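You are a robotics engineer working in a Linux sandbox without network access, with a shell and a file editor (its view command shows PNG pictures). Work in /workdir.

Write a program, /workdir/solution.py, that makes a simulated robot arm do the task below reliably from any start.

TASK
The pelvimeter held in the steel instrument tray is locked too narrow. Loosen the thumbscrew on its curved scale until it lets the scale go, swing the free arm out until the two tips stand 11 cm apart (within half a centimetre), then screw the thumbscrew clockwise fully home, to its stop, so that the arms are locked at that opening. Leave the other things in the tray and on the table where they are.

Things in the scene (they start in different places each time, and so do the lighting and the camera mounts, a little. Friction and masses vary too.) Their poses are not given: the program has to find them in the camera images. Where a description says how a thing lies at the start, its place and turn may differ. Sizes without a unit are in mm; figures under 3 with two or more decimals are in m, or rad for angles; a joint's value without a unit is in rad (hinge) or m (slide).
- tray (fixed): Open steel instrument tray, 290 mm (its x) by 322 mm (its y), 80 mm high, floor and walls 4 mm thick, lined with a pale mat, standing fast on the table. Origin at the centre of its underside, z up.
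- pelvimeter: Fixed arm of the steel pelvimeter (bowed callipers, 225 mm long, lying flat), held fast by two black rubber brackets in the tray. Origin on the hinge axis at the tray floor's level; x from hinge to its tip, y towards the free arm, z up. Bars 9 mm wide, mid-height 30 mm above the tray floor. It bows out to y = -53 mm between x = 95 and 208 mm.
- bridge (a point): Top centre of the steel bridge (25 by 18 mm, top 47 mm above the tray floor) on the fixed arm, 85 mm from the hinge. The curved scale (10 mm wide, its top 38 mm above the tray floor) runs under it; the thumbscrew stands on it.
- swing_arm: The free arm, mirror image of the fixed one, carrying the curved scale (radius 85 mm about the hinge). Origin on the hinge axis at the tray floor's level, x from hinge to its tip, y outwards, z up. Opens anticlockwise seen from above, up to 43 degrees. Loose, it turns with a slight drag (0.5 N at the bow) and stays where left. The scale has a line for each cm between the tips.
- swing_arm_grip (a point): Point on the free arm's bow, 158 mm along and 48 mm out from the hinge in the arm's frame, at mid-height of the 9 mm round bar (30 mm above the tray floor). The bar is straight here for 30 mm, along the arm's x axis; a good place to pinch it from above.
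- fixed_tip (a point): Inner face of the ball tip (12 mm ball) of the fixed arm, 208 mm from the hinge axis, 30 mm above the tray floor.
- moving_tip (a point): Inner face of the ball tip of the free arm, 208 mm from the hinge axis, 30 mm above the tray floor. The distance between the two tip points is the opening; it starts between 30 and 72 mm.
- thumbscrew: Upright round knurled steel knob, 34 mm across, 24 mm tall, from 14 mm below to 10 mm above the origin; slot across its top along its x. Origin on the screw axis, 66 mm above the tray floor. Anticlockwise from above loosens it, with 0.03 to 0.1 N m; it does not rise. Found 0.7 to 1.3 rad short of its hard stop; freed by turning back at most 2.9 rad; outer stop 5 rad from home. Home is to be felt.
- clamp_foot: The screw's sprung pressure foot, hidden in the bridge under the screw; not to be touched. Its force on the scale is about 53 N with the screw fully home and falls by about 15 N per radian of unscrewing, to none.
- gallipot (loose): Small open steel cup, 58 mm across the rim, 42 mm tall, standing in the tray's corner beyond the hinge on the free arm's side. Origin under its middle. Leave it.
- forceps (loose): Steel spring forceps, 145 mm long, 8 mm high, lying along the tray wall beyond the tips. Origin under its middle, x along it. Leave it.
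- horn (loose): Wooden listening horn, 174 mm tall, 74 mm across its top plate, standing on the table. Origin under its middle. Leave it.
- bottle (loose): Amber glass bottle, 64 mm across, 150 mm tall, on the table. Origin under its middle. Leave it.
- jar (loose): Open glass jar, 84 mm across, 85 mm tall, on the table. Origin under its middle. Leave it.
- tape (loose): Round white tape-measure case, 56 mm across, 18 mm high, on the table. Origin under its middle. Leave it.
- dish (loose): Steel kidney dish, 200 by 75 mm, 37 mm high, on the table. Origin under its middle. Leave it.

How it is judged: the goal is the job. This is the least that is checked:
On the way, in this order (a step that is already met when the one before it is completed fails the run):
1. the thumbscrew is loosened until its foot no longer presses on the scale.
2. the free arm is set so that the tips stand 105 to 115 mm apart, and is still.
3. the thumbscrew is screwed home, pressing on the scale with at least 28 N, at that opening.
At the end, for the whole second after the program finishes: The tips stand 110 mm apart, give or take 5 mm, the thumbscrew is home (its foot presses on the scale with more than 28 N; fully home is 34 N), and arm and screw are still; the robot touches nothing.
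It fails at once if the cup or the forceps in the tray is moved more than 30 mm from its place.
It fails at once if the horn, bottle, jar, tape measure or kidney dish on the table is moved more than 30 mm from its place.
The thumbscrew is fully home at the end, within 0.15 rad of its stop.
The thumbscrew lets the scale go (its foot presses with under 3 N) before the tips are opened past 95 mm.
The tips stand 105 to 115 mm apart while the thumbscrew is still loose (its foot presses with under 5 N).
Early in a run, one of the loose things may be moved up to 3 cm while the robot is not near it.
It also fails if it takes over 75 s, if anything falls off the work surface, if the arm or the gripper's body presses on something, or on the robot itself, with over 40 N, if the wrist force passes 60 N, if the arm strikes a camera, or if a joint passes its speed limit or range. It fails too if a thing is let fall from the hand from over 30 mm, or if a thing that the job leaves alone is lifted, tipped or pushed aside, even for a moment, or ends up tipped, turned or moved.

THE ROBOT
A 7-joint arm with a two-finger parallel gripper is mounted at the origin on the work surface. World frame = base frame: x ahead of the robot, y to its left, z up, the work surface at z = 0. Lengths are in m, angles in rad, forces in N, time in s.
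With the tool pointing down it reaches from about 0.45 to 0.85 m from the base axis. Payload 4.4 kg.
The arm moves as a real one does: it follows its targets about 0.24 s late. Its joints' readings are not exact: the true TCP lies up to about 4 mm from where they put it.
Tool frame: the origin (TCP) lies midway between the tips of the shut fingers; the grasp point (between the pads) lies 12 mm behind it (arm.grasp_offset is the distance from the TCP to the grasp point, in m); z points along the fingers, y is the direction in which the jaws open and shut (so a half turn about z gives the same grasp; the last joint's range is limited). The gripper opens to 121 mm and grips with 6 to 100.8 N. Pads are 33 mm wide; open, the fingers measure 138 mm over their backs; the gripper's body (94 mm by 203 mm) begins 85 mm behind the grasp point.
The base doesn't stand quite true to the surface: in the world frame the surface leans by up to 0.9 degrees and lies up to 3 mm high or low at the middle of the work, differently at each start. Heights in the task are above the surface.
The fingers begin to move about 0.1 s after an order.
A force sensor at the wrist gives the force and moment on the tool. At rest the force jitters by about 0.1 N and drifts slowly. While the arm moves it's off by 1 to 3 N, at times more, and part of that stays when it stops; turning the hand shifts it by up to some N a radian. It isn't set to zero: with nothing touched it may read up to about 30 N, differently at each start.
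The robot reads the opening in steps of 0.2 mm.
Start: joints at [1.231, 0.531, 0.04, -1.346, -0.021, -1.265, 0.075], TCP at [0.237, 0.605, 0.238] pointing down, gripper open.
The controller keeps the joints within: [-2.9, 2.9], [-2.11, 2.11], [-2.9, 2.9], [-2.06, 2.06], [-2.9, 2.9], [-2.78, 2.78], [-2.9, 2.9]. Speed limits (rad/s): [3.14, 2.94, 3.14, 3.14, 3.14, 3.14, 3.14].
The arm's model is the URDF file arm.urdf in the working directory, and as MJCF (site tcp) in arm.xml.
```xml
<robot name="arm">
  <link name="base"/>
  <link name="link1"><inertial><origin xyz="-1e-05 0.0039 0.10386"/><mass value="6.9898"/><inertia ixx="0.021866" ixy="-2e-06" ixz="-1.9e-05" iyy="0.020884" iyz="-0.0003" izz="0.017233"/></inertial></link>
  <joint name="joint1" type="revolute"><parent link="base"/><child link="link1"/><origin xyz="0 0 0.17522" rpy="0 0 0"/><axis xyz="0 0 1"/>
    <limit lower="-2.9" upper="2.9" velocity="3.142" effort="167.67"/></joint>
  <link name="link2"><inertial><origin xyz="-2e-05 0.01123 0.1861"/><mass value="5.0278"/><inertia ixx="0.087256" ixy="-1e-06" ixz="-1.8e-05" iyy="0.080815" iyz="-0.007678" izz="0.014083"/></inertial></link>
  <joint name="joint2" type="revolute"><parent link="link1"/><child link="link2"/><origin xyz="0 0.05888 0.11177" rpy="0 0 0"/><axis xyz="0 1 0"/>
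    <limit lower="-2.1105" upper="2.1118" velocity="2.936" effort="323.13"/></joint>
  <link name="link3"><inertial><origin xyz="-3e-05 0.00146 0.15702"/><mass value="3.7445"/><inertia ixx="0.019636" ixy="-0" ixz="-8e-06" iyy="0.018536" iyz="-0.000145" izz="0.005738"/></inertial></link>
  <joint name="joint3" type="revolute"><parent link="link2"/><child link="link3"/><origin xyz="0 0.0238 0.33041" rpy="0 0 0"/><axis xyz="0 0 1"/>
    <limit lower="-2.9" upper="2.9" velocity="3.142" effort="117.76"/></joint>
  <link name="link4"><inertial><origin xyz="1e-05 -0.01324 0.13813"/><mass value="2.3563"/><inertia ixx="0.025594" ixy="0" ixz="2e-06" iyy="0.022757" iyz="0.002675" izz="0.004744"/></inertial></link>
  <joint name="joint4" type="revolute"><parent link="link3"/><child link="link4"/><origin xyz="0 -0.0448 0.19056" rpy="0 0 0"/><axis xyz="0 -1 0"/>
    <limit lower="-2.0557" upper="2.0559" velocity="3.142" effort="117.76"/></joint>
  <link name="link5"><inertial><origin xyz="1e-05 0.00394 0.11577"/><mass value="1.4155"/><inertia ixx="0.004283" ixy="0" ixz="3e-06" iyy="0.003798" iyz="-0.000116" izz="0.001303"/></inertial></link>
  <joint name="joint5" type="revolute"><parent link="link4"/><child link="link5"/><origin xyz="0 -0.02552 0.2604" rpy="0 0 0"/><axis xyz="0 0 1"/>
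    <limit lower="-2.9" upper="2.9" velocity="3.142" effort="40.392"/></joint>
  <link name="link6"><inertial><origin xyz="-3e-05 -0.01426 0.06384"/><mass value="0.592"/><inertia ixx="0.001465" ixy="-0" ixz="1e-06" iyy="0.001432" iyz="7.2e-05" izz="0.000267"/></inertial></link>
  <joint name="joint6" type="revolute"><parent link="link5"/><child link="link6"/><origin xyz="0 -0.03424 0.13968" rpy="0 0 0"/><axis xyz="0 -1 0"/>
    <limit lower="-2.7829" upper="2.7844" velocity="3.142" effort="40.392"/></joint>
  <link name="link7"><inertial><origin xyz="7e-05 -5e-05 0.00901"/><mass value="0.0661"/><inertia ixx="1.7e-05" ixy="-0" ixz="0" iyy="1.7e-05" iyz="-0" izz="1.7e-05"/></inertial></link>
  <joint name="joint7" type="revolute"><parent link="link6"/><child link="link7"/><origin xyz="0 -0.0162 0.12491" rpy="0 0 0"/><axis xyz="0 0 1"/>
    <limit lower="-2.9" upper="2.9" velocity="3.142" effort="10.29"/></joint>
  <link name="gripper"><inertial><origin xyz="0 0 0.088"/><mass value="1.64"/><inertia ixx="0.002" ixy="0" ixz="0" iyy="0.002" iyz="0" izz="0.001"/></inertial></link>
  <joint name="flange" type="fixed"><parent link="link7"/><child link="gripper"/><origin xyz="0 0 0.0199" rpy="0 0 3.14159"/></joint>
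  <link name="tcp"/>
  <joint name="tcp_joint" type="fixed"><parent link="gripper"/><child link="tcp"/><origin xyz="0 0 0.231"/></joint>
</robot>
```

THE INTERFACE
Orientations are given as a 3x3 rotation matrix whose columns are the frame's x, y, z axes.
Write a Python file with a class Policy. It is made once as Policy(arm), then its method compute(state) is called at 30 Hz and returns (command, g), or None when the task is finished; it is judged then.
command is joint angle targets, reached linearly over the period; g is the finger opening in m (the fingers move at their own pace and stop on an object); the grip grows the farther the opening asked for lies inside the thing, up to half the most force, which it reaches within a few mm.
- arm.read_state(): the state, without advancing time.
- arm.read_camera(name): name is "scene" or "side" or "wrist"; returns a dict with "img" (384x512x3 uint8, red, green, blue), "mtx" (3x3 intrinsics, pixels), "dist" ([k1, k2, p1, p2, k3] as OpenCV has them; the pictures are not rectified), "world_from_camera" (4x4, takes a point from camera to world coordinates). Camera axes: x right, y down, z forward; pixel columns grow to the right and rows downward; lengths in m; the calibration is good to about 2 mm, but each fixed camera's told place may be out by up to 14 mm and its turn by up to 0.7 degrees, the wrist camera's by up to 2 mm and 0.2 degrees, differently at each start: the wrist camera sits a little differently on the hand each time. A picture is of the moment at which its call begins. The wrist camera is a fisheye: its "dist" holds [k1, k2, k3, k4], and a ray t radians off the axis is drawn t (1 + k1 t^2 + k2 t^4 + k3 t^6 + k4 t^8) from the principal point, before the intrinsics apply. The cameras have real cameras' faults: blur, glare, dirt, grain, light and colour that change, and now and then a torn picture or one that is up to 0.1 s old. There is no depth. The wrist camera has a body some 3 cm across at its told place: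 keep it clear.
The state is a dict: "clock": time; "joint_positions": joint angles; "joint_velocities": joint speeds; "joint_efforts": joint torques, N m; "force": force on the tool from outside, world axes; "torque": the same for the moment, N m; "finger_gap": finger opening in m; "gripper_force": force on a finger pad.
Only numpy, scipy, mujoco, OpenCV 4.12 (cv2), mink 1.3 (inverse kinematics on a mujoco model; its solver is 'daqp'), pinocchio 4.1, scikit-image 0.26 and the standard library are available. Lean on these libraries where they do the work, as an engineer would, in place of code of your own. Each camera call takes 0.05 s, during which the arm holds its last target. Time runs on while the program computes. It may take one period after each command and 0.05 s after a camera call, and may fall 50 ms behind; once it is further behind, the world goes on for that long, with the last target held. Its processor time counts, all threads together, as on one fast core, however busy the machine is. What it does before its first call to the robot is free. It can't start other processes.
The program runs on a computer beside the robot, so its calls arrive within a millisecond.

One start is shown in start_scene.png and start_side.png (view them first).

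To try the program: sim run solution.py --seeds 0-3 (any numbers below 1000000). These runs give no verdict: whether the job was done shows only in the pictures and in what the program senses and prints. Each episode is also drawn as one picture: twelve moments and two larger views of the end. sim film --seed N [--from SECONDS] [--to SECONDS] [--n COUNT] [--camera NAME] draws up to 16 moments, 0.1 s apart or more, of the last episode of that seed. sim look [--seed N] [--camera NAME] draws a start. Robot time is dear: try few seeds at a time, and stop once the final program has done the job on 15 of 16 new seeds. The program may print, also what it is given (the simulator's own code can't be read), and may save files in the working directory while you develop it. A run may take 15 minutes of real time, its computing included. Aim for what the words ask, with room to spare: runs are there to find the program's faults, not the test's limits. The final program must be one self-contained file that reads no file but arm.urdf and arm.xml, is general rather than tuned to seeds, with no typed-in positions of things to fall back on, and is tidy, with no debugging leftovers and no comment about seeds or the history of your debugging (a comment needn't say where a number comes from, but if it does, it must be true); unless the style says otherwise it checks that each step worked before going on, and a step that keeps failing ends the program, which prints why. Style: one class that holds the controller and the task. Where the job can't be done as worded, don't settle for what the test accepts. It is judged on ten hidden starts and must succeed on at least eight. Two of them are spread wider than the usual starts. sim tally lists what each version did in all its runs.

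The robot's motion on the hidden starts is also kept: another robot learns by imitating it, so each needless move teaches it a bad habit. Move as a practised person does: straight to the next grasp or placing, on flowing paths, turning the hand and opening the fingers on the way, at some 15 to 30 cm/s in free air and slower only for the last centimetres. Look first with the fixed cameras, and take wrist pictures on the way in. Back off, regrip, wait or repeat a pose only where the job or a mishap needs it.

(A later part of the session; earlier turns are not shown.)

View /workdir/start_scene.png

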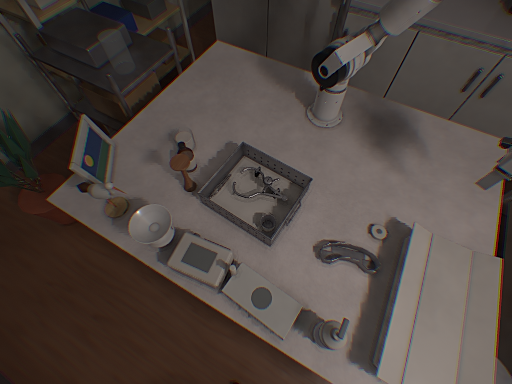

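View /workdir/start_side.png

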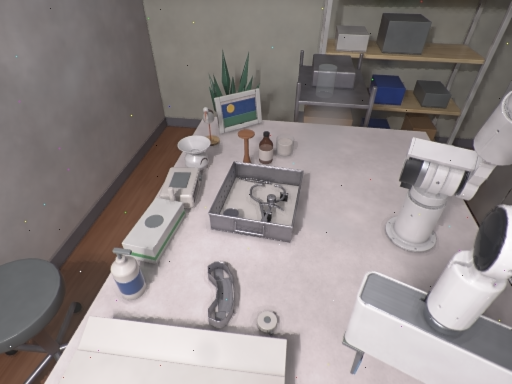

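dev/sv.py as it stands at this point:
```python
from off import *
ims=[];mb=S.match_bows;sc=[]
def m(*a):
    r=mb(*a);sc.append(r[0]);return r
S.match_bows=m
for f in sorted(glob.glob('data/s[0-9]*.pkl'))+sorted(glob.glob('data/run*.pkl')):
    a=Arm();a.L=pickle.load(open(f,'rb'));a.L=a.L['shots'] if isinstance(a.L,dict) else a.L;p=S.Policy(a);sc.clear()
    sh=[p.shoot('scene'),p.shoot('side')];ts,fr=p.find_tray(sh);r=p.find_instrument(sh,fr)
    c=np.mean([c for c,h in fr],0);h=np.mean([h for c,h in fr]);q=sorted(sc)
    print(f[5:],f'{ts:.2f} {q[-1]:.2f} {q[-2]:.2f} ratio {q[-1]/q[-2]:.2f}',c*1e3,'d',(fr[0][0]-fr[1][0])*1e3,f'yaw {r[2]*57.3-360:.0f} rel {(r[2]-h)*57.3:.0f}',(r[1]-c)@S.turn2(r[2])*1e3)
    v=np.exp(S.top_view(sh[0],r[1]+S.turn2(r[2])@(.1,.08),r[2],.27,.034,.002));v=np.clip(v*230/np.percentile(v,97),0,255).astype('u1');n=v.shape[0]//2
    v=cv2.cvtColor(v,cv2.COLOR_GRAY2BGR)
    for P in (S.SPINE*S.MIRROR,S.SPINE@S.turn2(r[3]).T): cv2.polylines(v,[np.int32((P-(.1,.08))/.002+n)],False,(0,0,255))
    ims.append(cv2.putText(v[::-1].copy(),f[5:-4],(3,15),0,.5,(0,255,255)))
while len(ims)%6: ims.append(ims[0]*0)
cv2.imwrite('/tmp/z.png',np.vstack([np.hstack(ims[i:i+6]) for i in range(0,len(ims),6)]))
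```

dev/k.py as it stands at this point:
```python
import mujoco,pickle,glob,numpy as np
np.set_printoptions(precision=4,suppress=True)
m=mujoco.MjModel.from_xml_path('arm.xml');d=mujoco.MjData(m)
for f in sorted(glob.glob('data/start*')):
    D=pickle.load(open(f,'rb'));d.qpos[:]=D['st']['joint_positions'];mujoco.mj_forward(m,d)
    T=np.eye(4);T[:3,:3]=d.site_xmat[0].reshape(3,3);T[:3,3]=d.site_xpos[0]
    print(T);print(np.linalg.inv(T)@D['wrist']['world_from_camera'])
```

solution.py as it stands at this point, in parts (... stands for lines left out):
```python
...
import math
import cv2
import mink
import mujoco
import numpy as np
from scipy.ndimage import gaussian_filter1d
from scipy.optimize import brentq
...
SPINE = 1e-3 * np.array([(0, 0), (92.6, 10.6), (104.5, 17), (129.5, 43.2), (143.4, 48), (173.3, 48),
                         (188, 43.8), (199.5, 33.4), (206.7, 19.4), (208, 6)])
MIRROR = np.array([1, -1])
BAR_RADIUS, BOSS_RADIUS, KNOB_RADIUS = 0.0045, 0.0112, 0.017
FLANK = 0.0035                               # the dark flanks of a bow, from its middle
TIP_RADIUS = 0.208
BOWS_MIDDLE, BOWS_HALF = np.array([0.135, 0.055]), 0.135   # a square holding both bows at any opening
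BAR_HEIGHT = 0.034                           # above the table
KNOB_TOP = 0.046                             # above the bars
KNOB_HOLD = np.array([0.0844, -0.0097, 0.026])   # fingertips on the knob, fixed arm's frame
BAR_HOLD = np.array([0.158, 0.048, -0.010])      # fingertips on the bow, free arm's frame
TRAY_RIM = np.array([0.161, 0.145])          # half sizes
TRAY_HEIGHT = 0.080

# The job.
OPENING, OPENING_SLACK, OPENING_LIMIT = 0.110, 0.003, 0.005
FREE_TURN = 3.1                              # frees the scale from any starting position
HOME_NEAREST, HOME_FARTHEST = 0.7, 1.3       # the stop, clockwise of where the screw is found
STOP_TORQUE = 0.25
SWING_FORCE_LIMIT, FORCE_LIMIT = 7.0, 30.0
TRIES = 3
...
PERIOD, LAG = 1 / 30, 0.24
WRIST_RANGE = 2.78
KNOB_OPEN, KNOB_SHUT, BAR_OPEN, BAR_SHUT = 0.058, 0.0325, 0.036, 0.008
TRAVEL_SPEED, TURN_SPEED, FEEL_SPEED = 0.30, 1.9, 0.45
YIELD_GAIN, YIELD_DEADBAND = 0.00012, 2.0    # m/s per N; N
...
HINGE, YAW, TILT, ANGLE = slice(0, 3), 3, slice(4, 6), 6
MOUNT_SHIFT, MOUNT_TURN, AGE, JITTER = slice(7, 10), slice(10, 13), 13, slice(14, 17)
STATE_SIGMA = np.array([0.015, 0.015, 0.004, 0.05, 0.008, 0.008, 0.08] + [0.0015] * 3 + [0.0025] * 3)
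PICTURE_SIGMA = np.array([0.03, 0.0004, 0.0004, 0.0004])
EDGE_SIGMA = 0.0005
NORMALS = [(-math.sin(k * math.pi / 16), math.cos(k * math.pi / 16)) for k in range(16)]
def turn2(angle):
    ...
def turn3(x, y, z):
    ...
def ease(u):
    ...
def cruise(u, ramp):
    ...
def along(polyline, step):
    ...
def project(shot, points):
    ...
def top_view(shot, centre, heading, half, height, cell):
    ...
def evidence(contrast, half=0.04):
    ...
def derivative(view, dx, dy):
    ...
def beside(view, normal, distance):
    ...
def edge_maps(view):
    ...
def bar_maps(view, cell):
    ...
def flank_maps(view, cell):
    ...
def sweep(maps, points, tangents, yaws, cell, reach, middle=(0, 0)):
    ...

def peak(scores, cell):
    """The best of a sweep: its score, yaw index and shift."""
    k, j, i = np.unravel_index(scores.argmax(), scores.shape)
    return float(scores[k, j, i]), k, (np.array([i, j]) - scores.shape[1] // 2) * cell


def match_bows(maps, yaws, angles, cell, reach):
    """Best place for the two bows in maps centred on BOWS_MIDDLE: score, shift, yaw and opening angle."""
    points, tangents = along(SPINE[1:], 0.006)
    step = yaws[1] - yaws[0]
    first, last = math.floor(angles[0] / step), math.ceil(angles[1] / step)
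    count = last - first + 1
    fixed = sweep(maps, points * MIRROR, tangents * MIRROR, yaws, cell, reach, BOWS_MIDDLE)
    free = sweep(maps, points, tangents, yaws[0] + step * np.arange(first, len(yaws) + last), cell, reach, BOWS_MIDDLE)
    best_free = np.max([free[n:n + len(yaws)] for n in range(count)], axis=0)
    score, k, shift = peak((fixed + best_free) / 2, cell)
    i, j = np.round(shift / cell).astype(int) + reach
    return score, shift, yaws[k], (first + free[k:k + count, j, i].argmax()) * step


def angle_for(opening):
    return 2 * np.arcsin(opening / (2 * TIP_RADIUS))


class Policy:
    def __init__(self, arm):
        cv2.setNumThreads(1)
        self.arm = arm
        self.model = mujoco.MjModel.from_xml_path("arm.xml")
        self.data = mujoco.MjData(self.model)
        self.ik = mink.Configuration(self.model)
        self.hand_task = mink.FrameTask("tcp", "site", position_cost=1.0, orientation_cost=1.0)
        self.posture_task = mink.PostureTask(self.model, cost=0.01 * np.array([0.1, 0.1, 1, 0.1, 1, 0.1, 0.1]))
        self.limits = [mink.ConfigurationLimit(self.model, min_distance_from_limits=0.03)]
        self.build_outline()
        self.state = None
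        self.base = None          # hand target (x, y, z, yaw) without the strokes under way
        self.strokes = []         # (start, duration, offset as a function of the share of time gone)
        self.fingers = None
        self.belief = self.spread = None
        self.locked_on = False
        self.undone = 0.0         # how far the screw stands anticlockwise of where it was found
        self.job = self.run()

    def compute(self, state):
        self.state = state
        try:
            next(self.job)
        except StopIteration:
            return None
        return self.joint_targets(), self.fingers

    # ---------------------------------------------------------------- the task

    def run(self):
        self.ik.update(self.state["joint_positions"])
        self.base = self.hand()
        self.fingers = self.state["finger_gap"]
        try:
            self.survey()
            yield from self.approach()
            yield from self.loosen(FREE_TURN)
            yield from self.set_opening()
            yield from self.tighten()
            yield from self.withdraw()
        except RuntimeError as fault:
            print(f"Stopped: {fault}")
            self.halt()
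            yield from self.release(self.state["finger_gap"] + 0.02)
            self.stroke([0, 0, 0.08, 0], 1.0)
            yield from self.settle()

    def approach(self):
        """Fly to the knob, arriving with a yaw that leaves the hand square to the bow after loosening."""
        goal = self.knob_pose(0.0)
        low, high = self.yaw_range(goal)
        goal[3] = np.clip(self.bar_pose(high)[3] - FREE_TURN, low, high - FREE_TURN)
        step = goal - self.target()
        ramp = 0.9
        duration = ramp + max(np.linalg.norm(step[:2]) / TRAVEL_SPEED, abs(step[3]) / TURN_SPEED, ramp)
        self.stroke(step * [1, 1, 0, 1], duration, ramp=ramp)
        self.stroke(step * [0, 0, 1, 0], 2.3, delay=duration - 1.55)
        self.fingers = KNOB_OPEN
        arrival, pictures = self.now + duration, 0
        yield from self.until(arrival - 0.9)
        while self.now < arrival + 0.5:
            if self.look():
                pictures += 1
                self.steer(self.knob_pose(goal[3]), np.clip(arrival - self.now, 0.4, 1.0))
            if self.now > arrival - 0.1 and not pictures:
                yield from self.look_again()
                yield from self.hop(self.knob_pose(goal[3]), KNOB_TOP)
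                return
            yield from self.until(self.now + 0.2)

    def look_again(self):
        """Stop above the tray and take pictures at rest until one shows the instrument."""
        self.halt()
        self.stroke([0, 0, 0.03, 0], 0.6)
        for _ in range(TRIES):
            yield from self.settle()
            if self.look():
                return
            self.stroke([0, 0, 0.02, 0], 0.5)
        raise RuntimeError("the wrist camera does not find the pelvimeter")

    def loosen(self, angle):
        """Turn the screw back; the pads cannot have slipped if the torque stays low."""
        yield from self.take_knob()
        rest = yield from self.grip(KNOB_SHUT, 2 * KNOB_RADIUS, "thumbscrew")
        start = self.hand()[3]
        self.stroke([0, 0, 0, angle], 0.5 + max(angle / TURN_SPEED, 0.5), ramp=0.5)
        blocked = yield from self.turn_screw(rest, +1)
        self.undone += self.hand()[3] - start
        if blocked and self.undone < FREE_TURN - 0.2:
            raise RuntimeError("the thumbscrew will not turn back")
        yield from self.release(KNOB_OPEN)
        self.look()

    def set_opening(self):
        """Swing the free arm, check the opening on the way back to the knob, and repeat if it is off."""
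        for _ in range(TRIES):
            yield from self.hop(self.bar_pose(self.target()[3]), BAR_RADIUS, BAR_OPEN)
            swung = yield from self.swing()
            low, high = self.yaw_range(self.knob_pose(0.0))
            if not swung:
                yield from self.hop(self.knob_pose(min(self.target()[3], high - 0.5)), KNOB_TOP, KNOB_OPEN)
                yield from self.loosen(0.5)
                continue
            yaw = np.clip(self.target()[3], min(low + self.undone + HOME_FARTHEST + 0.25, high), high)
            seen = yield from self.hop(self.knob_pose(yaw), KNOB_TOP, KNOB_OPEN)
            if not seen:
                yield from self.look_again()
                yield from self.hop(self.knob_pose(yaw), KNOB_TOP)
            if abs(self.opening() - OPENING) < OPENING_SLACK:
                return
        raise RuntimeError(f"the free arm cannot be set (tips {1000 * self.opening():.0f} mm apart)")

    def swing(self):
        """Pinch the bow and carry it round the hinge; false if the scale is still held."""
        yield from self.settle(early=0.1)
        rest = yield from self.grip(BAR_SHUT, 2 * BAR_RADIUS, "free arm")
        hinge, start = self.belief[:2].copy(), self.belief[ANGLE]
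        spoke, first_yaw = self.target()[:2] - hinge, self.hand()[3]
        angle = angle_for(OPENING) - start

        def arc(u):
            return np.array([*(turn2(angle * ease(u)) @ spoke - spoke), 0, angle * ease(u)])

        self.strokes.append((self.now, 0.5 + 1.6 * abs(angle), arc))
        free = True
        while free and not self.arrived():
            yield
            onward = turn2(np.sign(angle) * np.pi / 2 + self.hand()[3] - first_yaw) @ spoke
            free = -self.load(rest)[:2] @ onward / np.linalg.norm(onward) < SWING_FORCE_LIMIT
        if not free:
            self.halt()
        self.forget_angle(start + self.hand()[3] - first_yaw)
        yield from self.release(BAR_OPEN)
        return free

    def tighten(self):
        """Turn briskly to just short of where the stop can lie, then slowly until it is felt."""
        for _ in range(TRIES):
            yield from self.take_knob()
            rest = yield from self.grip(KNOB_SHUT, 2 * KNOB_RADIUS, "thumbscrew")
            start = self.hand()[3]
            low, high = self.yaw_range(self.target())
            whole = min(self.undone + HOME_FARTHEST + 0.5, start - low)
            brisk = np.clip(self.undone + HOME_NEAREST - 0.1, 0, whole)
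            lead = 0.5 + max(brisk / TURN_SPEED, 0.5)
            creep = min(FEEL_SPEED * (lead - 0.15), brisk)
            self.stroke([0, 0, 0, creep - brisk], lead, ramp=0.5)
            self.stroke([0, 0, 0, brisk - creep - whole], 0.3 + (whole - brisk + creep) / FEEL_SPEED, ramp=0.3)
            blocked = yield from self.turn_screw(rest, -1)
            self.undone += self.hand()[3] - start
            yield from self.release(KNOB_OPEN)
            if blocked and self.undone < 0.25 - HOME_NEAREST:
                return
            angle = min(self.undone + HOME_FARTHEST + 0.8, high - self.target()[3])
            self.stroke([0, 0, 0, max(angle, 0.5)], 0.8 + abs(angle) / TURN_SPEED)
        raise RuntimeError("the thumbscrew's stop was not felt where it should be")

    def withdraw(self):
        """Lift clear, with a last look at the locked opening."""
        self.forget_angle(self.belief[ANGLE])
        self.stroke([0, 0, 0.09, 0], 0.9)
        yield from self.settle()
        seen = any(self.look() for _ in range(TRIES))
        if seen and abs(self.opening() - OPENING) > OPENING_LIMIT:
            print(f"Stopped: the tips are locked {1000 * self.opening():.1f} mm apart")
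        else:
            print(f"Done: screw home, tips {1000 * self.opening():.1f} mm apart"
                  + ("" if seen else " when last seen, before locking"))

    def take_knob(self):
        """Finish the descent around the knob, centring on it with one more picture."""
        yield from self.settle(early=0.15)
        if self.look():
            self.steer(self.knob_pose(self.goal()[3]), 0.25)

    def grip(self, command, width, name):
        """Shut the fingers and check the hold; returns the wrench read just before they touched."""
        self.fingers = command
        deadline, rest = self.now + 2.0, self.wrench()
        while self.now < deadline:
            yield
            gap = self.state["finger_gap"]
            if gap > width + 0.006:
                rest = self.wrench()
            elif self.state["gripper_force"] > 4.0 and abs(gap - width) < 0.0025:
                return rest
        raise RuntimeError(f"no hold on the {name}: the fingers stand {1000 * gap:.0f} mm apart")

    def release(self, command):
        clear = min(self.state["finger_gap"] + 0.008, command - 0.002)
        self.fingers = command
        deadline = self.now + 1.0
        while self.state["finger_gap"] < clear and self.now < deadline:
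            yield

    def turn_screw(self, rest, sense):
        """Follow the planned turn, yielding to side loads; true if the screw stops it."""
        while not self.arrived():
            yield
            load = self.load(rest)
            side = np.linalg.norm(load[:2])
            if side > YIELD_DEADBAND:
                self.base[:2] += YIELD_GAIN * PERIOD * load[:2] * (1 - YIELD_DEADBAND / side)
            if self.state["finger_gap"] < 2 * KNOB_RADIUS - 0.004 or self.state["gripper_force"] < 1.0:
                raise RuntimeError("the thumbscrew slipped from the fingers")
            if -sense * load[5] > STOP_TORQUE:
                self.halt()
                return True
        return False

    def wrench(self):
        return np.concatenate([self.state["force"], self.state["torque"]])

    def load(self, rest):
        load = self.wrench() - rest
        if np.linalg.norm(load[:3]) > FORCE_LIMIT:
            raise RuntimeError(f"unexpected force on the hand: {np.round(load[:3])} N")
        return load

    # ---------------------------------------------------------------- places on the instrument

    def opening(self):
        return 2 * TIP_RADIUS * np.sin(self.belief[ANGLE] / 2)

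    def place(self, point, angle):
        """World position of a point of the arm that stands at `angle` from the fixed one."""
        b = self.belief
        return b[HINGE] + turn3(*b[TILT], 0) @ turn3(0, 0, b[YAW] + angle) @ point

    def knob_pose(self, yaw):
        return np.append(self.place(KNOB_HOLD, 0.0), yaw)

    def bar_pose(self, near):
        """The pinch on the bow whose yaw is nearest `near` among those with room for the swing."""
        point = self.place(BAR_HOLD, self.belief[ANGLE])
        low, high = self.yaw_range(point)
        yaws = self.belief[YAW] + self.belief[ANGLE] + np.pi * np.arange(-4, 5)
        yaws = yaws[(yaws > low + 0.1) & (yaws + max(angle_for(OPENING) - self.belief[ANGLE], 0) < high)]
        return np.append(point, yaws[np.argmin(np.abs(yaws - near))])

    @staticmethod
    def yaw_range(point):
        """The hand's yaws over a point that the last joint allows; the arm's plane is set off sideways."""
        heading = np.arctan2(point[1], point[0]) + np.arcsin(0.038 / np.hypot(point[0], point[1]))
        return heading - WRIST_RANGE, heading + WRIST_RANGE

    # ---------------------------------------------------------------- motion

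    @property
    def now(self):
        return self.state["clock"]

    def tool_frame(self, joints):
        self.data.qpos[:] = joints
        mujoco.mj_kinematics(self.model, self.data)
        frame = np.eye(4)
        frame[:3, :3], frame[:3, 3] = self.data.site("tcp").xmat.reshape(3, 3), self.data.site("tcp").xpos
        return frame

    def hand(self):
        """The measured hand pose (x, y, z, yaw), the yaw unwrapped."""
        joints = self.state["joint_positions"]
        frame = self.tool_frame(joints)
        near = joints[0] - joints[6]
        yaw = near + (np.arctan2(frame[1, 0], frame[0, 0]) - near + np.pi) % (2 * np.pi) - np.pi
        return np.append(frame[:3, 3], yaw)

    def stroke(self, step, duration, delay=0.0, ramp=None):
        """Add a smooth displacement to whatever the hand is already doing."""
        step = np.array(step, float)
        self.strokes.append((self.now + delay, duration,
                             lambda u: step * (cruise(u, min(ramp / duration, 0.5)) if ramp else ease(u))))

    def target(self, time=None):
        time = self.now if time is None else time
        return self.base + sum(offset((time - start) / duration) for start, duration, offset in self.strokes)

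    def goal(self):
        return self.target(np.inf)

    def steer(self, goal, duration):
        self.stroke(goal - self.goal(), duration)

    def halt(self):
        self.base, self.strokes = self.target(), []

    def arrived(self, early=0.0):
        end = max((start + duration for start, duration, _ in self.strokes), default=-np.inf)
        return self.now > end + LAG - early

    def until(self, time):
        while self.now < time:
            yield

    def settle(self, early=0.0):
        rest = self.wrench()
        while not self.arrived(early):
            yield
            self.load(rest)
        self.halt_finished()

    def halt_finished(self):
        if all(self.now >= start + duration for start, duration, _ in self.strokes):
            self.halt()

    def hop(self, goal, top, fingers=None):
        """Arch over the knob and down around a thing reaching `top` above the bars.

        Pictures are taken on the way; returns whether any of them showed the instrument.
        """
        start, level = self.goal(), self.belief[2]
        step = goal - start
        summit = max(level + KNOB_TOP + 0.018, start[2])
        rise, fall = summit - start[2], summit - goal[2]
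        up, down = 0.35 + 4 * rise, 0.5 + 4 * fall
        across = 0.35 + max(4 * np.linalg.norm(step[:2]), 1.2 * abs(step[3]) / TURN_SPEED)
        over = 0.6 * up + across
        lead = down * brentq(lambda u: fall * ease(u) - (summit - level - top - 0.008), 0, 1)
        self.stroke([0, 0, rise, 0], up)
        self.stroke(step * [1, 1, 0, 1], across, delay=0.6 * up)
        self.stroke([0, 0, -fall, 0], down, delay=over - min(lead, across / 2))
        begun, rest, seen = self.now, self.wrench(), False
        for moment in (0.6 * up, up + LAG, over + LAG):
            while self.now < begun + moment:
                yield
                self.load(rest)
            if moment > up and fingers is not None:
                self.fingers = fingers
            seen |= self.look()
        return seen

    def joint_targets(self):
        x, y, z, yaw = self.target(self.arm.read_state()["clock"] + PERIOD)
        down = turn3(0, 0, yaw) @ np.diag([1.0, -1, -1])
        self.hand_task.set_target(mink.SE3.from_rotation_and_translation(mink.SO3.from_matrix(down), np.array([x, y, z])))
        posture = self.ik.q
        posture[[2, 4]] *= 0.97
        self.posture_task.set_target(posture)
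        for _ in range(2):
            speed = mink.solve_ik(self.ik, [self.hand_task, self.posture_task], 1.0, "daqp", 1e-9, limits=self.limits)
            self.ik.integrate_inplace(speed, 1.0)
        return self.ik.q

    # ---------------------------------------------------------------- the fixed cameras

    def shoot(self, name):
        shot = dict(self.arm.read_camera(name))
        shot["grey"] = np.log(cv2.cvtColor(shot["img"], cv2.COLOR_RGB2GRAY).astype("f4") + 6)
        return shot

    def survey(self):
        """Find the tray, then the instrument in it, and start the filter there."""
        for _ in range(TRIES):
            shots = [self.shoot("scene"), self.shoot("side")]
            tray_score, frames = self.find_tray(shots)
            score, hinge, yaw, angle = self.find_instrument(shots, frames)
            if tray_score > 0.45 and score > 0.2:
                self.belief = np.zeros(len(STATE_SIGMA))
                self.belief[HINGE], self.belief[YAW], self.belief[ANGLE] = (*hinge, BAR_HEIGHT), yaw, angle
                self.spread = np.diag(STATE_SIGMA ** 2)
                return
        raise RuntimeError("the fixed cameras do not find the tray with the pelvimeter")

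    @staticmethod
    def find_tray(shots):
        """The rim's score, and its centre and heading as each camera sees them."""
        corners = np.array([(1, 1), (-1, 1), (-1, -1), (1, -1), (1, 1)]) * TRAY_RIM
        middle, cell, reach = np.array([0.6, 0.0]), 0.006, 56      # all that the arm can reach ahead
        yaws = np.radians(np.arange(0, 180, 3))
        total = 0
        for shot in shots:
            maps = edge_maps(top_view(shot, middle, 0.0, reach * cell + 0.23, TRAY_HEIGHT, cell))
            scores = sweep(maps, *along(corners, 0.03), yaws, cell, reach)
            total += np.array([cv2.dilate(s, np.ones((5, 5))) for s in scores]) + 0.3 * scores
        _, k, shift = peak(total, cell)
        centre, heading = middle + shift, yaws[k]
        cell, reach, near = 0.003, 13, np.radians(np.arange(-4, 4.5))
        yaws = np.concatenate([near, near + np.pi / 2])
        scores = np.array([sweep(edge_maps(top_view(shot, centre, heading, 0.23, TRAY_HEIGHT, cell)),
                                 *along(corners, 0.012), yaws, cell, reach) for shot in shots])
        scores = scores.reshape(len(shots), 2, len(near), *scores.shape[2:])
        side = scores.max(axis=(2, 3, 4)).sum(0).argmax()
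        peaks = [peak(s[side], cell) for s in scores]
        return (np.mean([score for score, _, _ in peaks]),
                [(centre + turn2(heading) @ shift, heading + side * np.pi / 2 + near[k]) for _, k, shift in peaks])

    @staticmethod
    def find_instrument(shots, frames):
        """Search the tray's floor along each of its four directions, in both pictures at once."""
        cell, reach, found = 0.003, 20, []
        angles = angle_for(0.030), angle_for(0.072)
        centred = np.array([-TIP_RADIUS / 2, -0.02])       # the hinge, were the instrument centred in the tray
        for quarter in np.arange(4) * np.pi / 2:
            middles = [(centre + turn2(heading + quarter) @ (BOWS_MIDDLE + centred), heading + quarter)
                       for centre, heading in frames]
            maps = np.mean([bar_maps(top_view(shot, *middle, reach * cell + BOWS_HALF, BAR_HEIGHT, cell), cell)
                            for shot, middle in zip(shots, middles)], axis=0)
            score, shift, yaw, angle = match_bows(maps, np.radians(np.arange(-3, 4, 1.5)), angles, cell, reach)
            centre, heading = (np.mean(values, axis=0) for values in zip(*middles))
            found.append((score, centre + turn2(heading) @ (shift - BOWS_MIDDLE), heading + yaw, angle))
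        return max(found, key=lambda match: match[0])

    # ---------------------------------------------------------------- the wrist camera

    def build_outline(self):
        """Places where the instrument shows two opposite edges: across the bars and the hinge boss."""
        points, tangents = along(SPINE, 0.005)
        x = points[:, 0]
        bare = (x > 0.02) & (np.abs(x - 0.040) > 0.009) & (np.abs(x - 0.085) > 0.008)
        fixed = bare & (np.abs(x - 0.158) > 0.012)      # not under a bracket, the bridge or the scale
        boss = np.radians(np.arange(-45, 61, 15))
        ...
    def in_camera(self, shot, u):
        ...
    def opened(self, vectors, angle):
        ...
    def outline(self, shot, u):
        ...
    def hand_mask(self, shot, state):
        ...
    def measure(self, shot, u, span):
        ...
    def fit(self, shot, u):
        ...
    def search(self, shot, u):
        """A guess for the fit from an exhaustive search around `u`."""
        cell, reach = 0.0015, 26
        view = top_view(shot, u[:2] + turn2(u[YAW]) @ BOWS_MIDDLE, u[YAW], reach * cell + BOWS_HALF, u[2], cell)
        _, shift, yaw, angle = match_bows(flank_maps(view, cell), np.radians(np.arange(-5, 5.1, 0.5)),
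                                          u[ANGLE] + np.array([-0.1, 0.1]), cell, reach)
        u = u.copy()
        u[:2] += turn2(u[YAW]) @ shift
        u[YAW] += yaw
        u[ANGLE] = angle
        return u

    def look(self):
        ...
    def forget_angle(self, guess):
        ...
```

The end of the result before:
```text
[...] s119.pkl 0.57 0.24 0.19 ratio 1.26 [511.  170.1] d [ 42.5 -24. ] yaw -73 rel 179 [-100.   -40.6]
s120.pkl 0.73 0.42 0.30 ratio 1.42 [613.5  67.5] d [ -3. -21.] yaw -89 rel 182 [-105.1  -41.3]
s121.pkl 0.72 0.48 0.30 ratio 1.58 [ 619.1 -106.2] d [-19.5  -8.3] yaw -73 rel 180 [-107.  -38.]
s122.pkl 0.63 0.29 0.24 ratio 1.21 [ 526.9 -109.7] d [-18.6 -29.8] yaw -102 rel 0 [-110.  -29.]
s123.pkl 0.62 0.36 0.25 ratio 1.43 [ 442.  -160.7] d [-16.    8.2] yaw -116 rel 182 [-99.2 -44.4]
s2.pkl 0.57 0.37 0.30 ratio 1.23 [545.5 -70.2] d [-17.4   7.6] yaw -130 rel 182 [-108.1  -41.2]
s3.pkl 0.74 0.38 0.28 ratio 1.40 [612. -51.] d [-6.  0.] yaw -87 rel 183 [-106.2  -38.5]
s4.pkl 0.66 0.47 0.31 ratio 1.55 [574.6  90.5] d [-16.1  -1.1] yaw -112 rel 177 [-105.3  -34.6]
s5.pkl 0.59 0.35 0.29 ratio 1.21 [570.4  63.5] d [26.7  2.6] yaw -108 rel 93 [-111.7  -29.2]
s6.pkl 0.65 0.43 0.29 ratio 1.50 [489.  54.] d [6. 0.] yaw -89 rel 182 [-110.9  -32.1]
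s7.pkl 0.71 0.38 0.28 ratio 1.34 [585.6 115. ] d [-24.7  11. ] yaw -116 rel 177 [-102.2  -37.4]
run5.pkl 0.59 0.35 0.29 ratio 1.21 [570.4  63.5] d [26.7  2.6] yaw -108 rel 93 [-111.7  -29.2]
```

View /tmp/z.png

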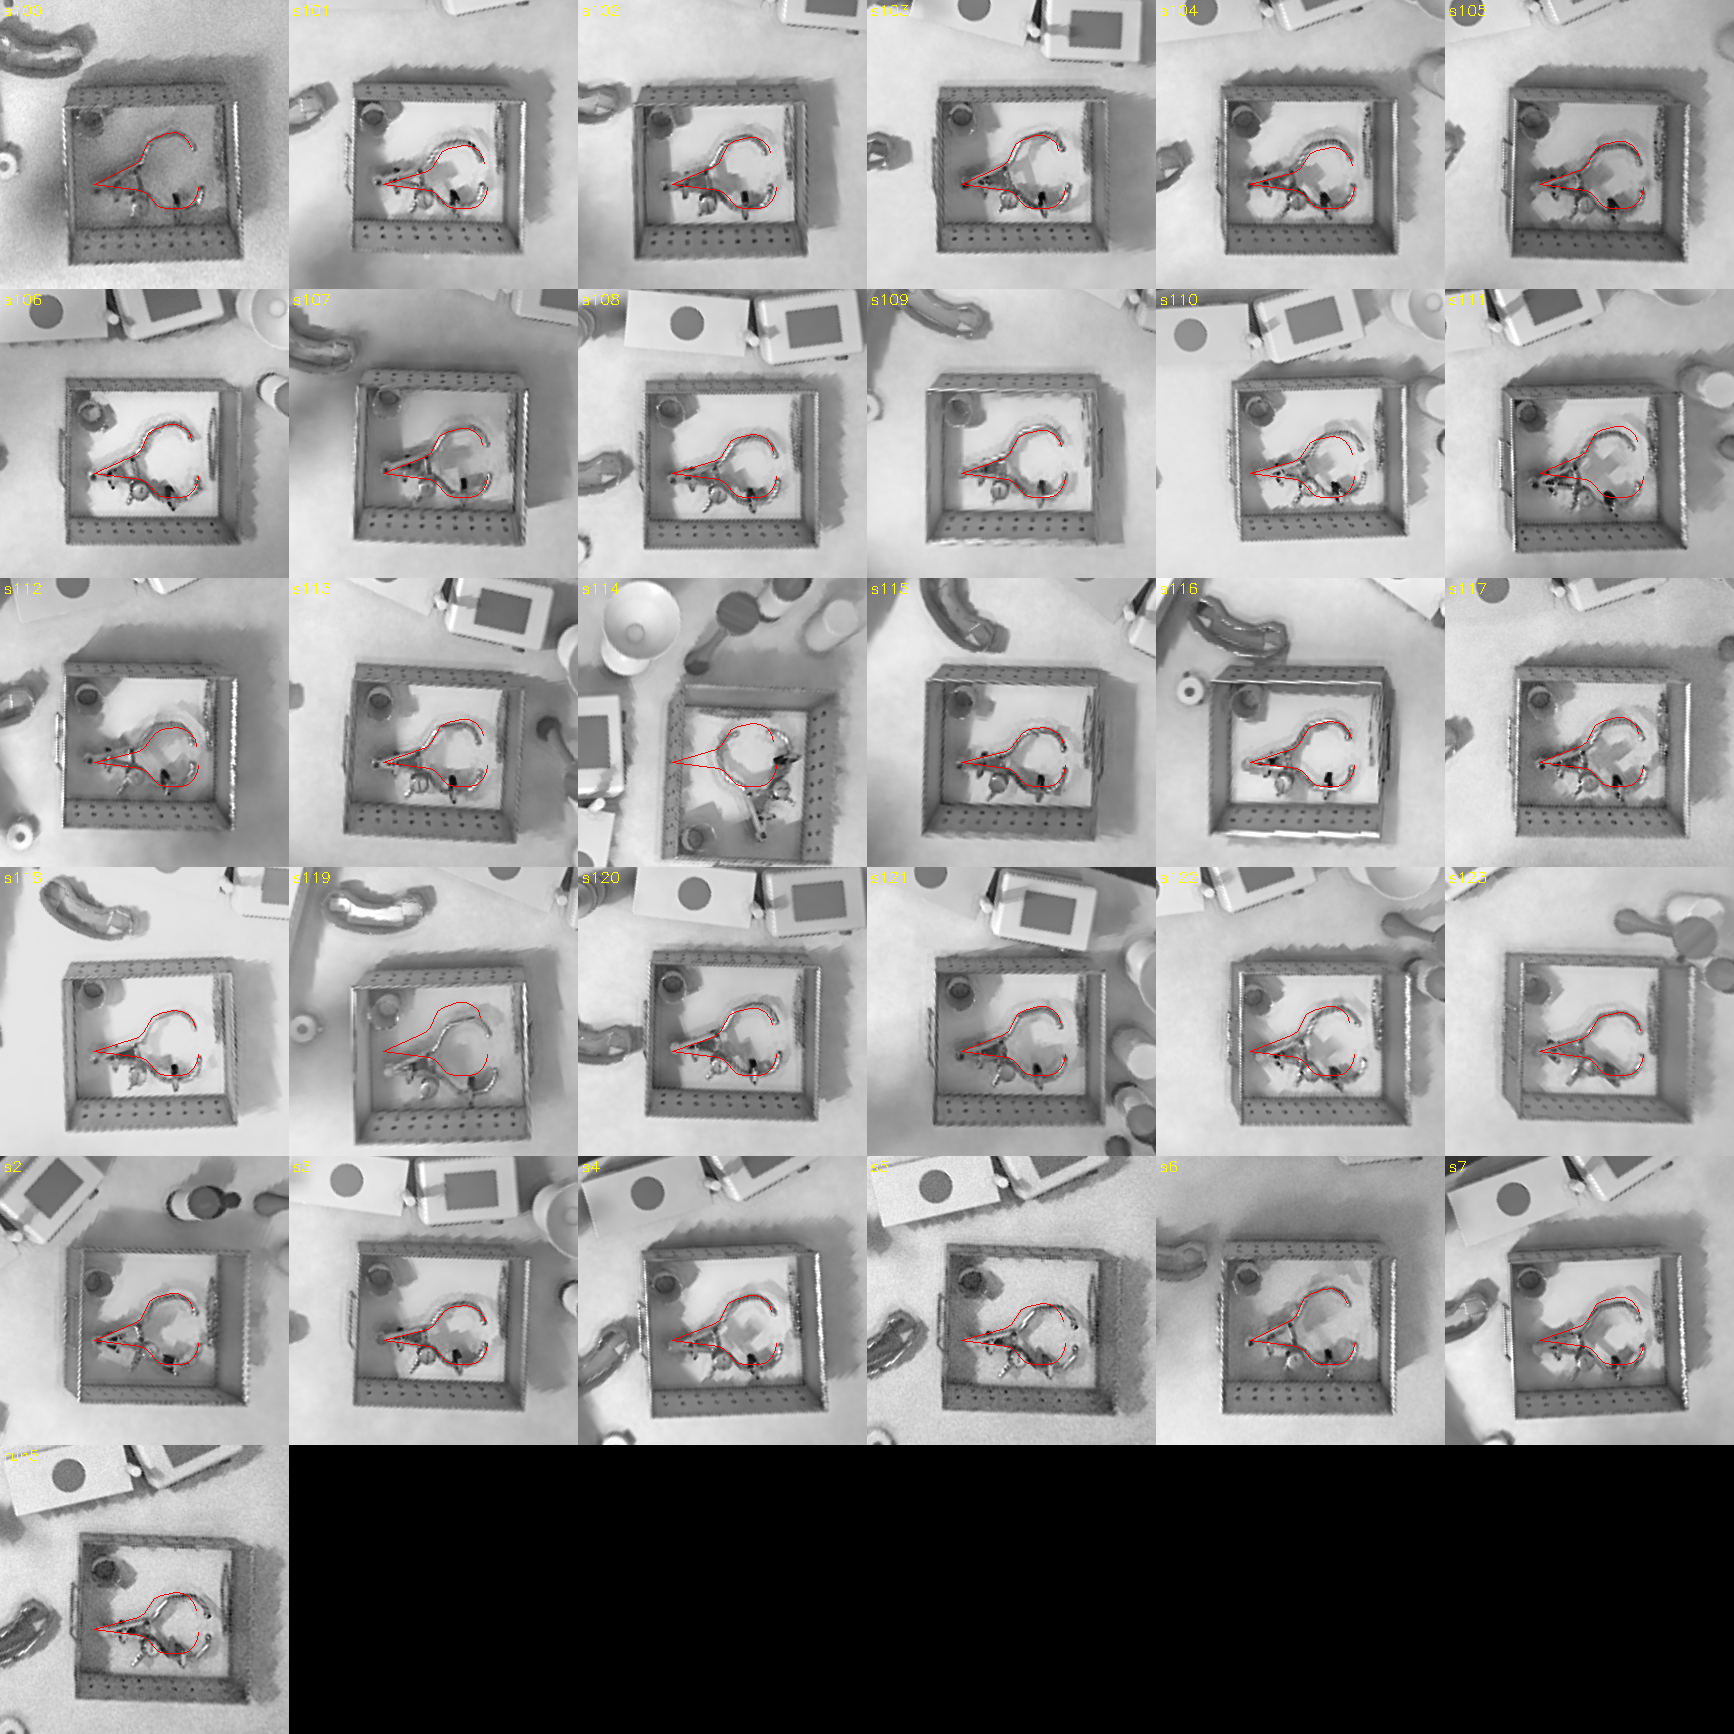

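```bash
cd /workdir; python - <<'E'
s=open('solution.py').read()
a=s.index("    @staticmethod\n    def find_tray"); b=s.index("    # ---------------------------------------------------------------- the wrist camera")
s=s[:a]+'''    @staticmethod
    def find_tray(shots):
        """The tray's score, and its centre and heading as each camera sees them."""
        corners = np.array([(1, 1), (-1, 1), (-1, -1), (1, -1), (1, 1)]) * TRAY_HALF

        def outline_scores(shot, centre, heading, yaws, cell, reach):
            half = reach * cell + np.linalg.norm(TRAY_HALF)
            rim, foot = (edge_maps(top_view(shot, centre, heading, half, z, cell)) for z in (TRAY_HEIGHT, 0.002))
            return sweep((rim + foot) / 2, *along(corners, 5 * cell), yaws, cell, reach)

        middle, cell, reach = np.array([0.6, 0.0]), 0.006, 56      # all that the arm can reach ahead
        yaws = np.radians(np.arange(0, 180, 3))
        scores = [outline_scores(shot, middle, 0.0, yaws, cell, reach) for shot in shots]
        leeway = np.ones((7, 7))                                    # the cameras disagree by some centimetres
        _, k, shift = peak(sum(np.array([cv2.dilate(s, leeway) + 0.3 * s for s in seen]) for seen in scores), cell)
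        centre, heading = middle + shift, yaws[k]

        cell, reach, near = 0.003, 16, np.radians(np.arange(-4, 4.5))
        yaws = np.concatenate([near, near + np.pi / 2])             # the tray is nearly square
        scores = np.array([outline_scores(shot, centre, heading, yaws, cell, reach) for shot in shots])
        scores = scores.reshape(len(shots), 2, len(near), *scores.shape[2:])
        side = scores.max(axis=(2, 3, 4)).sum(axis=0).argmax()
        peaks = [peak(seen[side], cell) for seen in scores]
        return (np.mean([score for score, _, _ in peaks]),
                [(centre + turn2(heading) @ shift, heading + side * np.pi / 2 + near[k]) for _, k, shift in peaks])

    @staticmethod
    def find_instrument(shots, frames):
        """Search the tray's floor along each of its four directions, in both pictures at once."""
        cell, reach, found = 0.003, 14, []
        angles = angle_for(0.030), angle_for(0.072)
        middle = np.array([TIP_RADIUS / 2, 0.03])                   # of the instrument with its room to swing
        maps = np.mean([bar_maps(top_view(shot, *frame, reach * cell + 0.12, BAR_HEIGHT, cell), cell)
                        for shot, frame in zip(shots, frames)], axis=0)
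        centre, heading = (np.mean(values, axis=0) for values in zip(*frames))
        for quarter in np.arange(4) * np.pi / 2:
            pivot = turn2(quarter) @ middle
            score, shift, yaw, angle = match_arms(maps, SPINE, quarter + np.radians(np.arange(-3, 4, 1.5)),
                                                  angles, cell, reach, pivot)
            found.append((score, centre + turn2(heading) @ (shift - pivot), heading + yaw, angle))
        return max(found, key=lambda match: match[0])

'''+s[b:]
s=s.replace("TRAY_RIM = np","TRAY_HALF = np").replace("def match_bows(maps, yaws, angles, cell, reach)","def match_arms(maps, spine, yaws, angles, cell, reach, middle)")
s=s.replace("Best place for the two bows in maps centred on BOWS_MIDDLE","Best place for the two hinged arms").replace("along(SPINE[1:], 0.006)","along(spine, 0.006)").replace("cell, reach, BOWS_MIDDLE)","cell, reach, middle)")
s=s.replace("""match_bows(flank_maps(view, cell), np.radians(np.arange(-5, 5.1, 0.5)),
                                          u[ANGLE] + np.array([-0.1, 0.1]), cell, reach)""","""match_arms(flank_maps(view, cell), SPINE[1:], np.radians(np.arange(-5, 5.1, 0.5)),
                                          u[ANGLE] + np.array([-0.1, 0.1]), cell, reach, BOWS_MIDDLE)""")
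open('solution.py','w').write(s)
E
sed -i 's/match_bows/match_arms/g' dev/sv.py; OMP_NUM_THREADS=1 python dev/sv.py
```

```text
s100.pkl 0.54 0.31 0.20 ratio 1.51 [469.5 135. ] d [-3.  6.] yaw -87 rel 183 [-112.   -36.2]
s101.pkl 0.63 0.41 0.21 ratio 1.92 [510.  36.] d [ 6.  -0.6] yaw -92 rel 183 [-102.9  -33.7]
s102.pkl 0.64 0.40 0.20 ratio 1.98 [496.4  31.3] d [-16.1  18. ] yaw -76 rel 180 [-104.  -45.]
s103.pkl 0.58 0.39 0.22 ratio 1.76 [577.6  -3.6] d [  9.7 -22.8] yaw -80 rel 182 [-105.1  -42.3]
s104.pkl 0.62 0.40 0.21 ratio 1.92 [530.5  11.3] d [10.7  6.9] yaw -100 rel 183 [-106.2  -39.5]
s105.pkl 0.59 0.40 0.20 ratio 2.06 [506.2  -9.2] d [-7.6  5.6] yaw -108 rel 182 [-105.1  -39.3]
s106.pkl 0.61 0.38 0.20 ratio 1.95 [570.1 -17.1] d [-12.8  -4. ] yaw -95 rel 183 [-97.2 -40. ]
s107.pkl 0.63 0.38 0.21 ratio 1.81 [500.6  48.9] d [ 14.1 -18. ] yaw -74 rel 182 [-105.1  -42.3]
s108.pkl 0.60 0.39 0.21 ratio 1.89 [612.2  64.2] d [-30.4  -7.4] yaw -88 rel 183 [-103.4  -42.6]
s109.pkl 0.56 0.30 0.18 ratio 1.66 [468.7 126.9] d [16.1  0.6] yaw -67 rel 180 [-104.  -45.]
s110.pkl 0.54 0.42 0.23 ratio 1.82 [612.1 -89.1] d [ 0.6 42.4] yaw -99 rel 179 [-112.2  -32.9]
s111.pkl 0.59 0.42 0.23 ratio 1.80 [543.  -99.9] d [-18.   16.1] yaw -104 rel 179 [-103.2  -32.7]
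s112.pkl 0.57 0.35 0.17 ratio 2.04 [536.3  99. ] d [17.2  3. ] yaw -109 rel 182 [-108.   -36.2]
s113.pkl 0.59 0.30 0.17 ratio 1.76 [576.  -64.3] d [-31.3   0.9] yaw -70 rel 183 [-100.5  -45.8]
s114.pkl 0.54 0.37 0.21 ratio 1.73 [567.  -49.5] d [-12.   3.] yaw -88 rel 180 [-104.  -48.]
s115.pkl 0.57 0.34 0.20 ratio 1.71 [516.2  46.7] d [-5.9 -7.4] yaw -57 rel 180 [-107.  -42.]
s116.pkl 0.62 0.39 0.22 ratio 1.76 [469.8 122.8] d [-4.5  7.8] yaw -58 rel 182 [-102.4  -51.3]
s117.pkl 0.59 0.35 0.22 ratio 1.60 [520.4  -0.9] d [-12.5 -15.7] yaw -100 rel 183 [-109.4  -42.3]
s118.pkl 0.62 0.37 0.18 ratio 2.02 [519.1  96.4] d [-17.   -6.7] yaw -73 rel 183 [-106.4  -42.5]
s119.pkl 0.56 0.28 0.20 ratio 1.39 [489.4 153.2] d [ -5.9 -20.8] yaw -70 rel 182 [-110.7  -24.1]
s120.pkl 0.62 0.42 0.19 ratio 2.21 [616.5  66. ] d [  3. -18.] yaw -87 rel 183 [-106.5  -45.5]
s121.pkl 0.60 0.42 0.22 ratio 1.90 [ 620.5 -105.8] d [-16.6  -7.6] yaw -70 rel 183 [-109.4  -42.3]
s122.pkl 0.60 0.42 0.18 ratio 2.28 [ 516.  -143.6] d [ 3.9 32.9] yaw -100 rel 183 [-106.2  -39.5]
s123.pkl 0.53 0.32 0.18 ratio 1.84 [ 441.4 -162. ] d [-14.7  10.8] yaw -116 rel 182 [-102.2  -45.3]
s2.pkl 0.54 0.35 0.20 ratio 1.80 [544.4 -69.2] d [-19.2   1.1] yaw -133 rel 180 [-107.  -42.]
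s3.pkl 0.61 0.41 0.22 ratio 1.89 [610.5 -51. ] d [3. 0.] yaw -87 rel 183 [-106.4  -42.5]
s4.pkl 0.58 0.42 0.19 ratio 2.26 [573.7  86.5] d [-16.6  -9.7] yaw -106 rel 183 [-109.2  -39.3]
s5.pkl 0.54 0.37 0.20 ratio 1.85 [570.5  49.4] d [-3.2 -8.4] yaw -113 rel 177 [-105.3  -35.6]
s6.pkl 0.60 0.37 0.20 ratio 1.88 [489.  60.] d [ 6. -6.] yaw -91 rel 180 [-104.  -33.]
s7.pkl 0.62 0.32 0.18 ratio 1.80 [585.4 111.9] d [-27.1   5.5] yaw -110 rel 183 [-109.4  -42.3]
run5.pkl 0.54 0.37 0.20 ratio 1.85 [570.5  49.4] d [-3.2 -8.4] yaw -113 rel 177 [-105.3  -35.6]
```

```bash
cd /workdir; cat > dev/k.py <<'E'
import mujoco,numpy as np
from scipy.optimize import least_squares
np.set_printoptions(precision=3,suppress=True)
m=mujoco.MjModel.from_xml_path('arm.xml');d=mujoco.MjData(m)
for z in (.062,.12):
 for j3 in np.arange(-1.5,1.6,.25):
    def f(x):
        d.qpos[:]=[x[0],x[1],j3,-2.03,x[2],x[3],0];mujoco.mj_kinematics(m,d)
        return np.r_[d.site_xpos[0][1],d.site_xpos[0][2]-z,d.site_xmat[0][[2,5]]]
    r=least_squares(f,[-j3*.7,.5,0,-.7]);f(r.x);print(z,j3,d.site_xpos[0][0].round(3),d.qpos,'elbow',d.xpos[4],round(r.cost,6))
E
python dev/k.py
```

```text
0.062 -1.5 0.372 [ 0.773  1.25  -1.5   -2.03   1.31  -1.37   0.   ] elbow [0.288 0.392 0.494] 0.0
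0.062 -1.25 0.375 [ 0.793  0.987 -1.25  -2.03   1.126 -1.07   0.   ] elbow [0.24  0.341 0.61 ] 0.0
0.062 -1.0 0.386 [ 0.736  0.776 -1.    -2.03   0.896 -0.856  0.   ] elbow [0.211 0.27  0.685] 0.0
0.062 -0.75 0.404 [ 0.616  0.631 -0.75  -2.03   0.647 -0.73   0.   ] elbow [0.202 0.204 0.726] 0.0
0.062 -0.5 0.426 [ 0.455  0.539 -0.5   -2.03   0.407 -0.67   0.   ] elbow [0.204 0.148 0.745] 0.0
0.062 -0.25 0.45 [ 0.272  0.483 -0.25  -2.03   0.191 -0.65   0.   ] elbow [0.213 0.1   0.753] 0.0
0.062 0.0 0.475 [ 0.08   0.456  0.    -2.03  -0.    -0.656  0.   ] elbow [0.225 0.056 0.755] 0.0
0.062 0.25 0.499 [-0.113  0.45   0.25  -2.03  -0.172 -0.681  0.   ] elbow [0.239 0.012 0.751] 0.0
0.062 0.5 0.522 [-0.301  0.465  0.5   -2.03  -0.331 -0.724  0.   ] elbow [ 0.254 -0.033  0.743] 0.0
0.062 0.75 0.542 [-0.479  0.504  0.75  -2.03  -0.483 -0.788  0.   ] elbow [ 0.27  -0.084  0.728] 0.0
0.062 1.0 0.56 [-0.643  0.575  1.    -2.03  -0.634 -0.882  0.   ] elbow [ 0.287 -0.142  0.704] 0.0
0.062 1.25 0.574 [-0.782  0.689  1.25  -2.03  -0.786 -1.022  0.   ] elbow [ 0.307 -0.208  0.662] 0.0
0.062 1.5 0.584 [-0.883  0.863  1.5   -2.03  -0.935 -1.228  0.   ] elbow [ 0.331 -0.278  0.592] 0.0
0.12 -1.5 0.348 [ 0.85   1.054 -1.5   -2.03   1.124 -1.293  0.   ] elbow [0.225 0.376 0.583] 0.0
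0.12 -1.25 0.355 [ 0.877  0.79  -1.25  -2.03   0.904 -1.032  0.   ] elbow [0.165 0.306 0.684] 0.0
0.12 -1.0 0.369 [ 0.809  0.596 -1.    -2.03   0.661 -0.878  0.   ] elbow [0.138 0.229 0.739] 0.0
0.12 -0.75 0.388 [ 0.668  0.471 -0.75  -2.03   0.443 -0.806  0.   ] elbow [0.133 0.169 0.765] 0.0
0.12 -0.5 0.408 [ 0.486  0.396 -0.5   -2.03   0.266 -0.778  0.   ] elbow [0.14  0.123 0.776] 0.0
0.12 -0.25 0.43 [ 0.288  0.352 -0.25  -2.03   0.122 -0.774  0.   ] elbow [0.151 0.086 0.78 ] 0.0
0.12 0.0 0.452 [ 0.084  0.33   0.    -2.03   0.    -0.781  0.   ] elbow [0.165 0.052 0.78 ] 0.0
0.12 0.25 0.475 [-0.117  0.326  0.25  -2.03  -0.111 -0.798  0.   ] elbow [0.181 0.018 0.777] 0.0
0.12 0.5 0.496 [-0.311  0.338  0.5   -2.03  -0.218 -0.825  0.   ] elbow [ 0.197 -0.018  0.771] 0.0
0.12 0.75 0.516 [-0.496  0.368  0.75  -2.03  -0.329 -0.864  0.   ] elbow [ 0.214 -0.059  0.762] 0.0
0.12 1.0 0.534 [-0.666  0.425  1.    -2.03  -0.45  -0.923  0.   ] elbow [ 0.232 -0.108  0.746] 0.0
0.12 1.25 0.549 [-0.814  0.52   1.25  -2.03  -0.587 -1.018  0.   ] elbow [ 0.253 -0.168  0.718] 0.0
0.12 1.5 0.561 [-0.924  0.674  1.5   -2.03  -0.741 -1.175  0.   ] elbow [ 0.28  -0.24   0.666] 0.0
```

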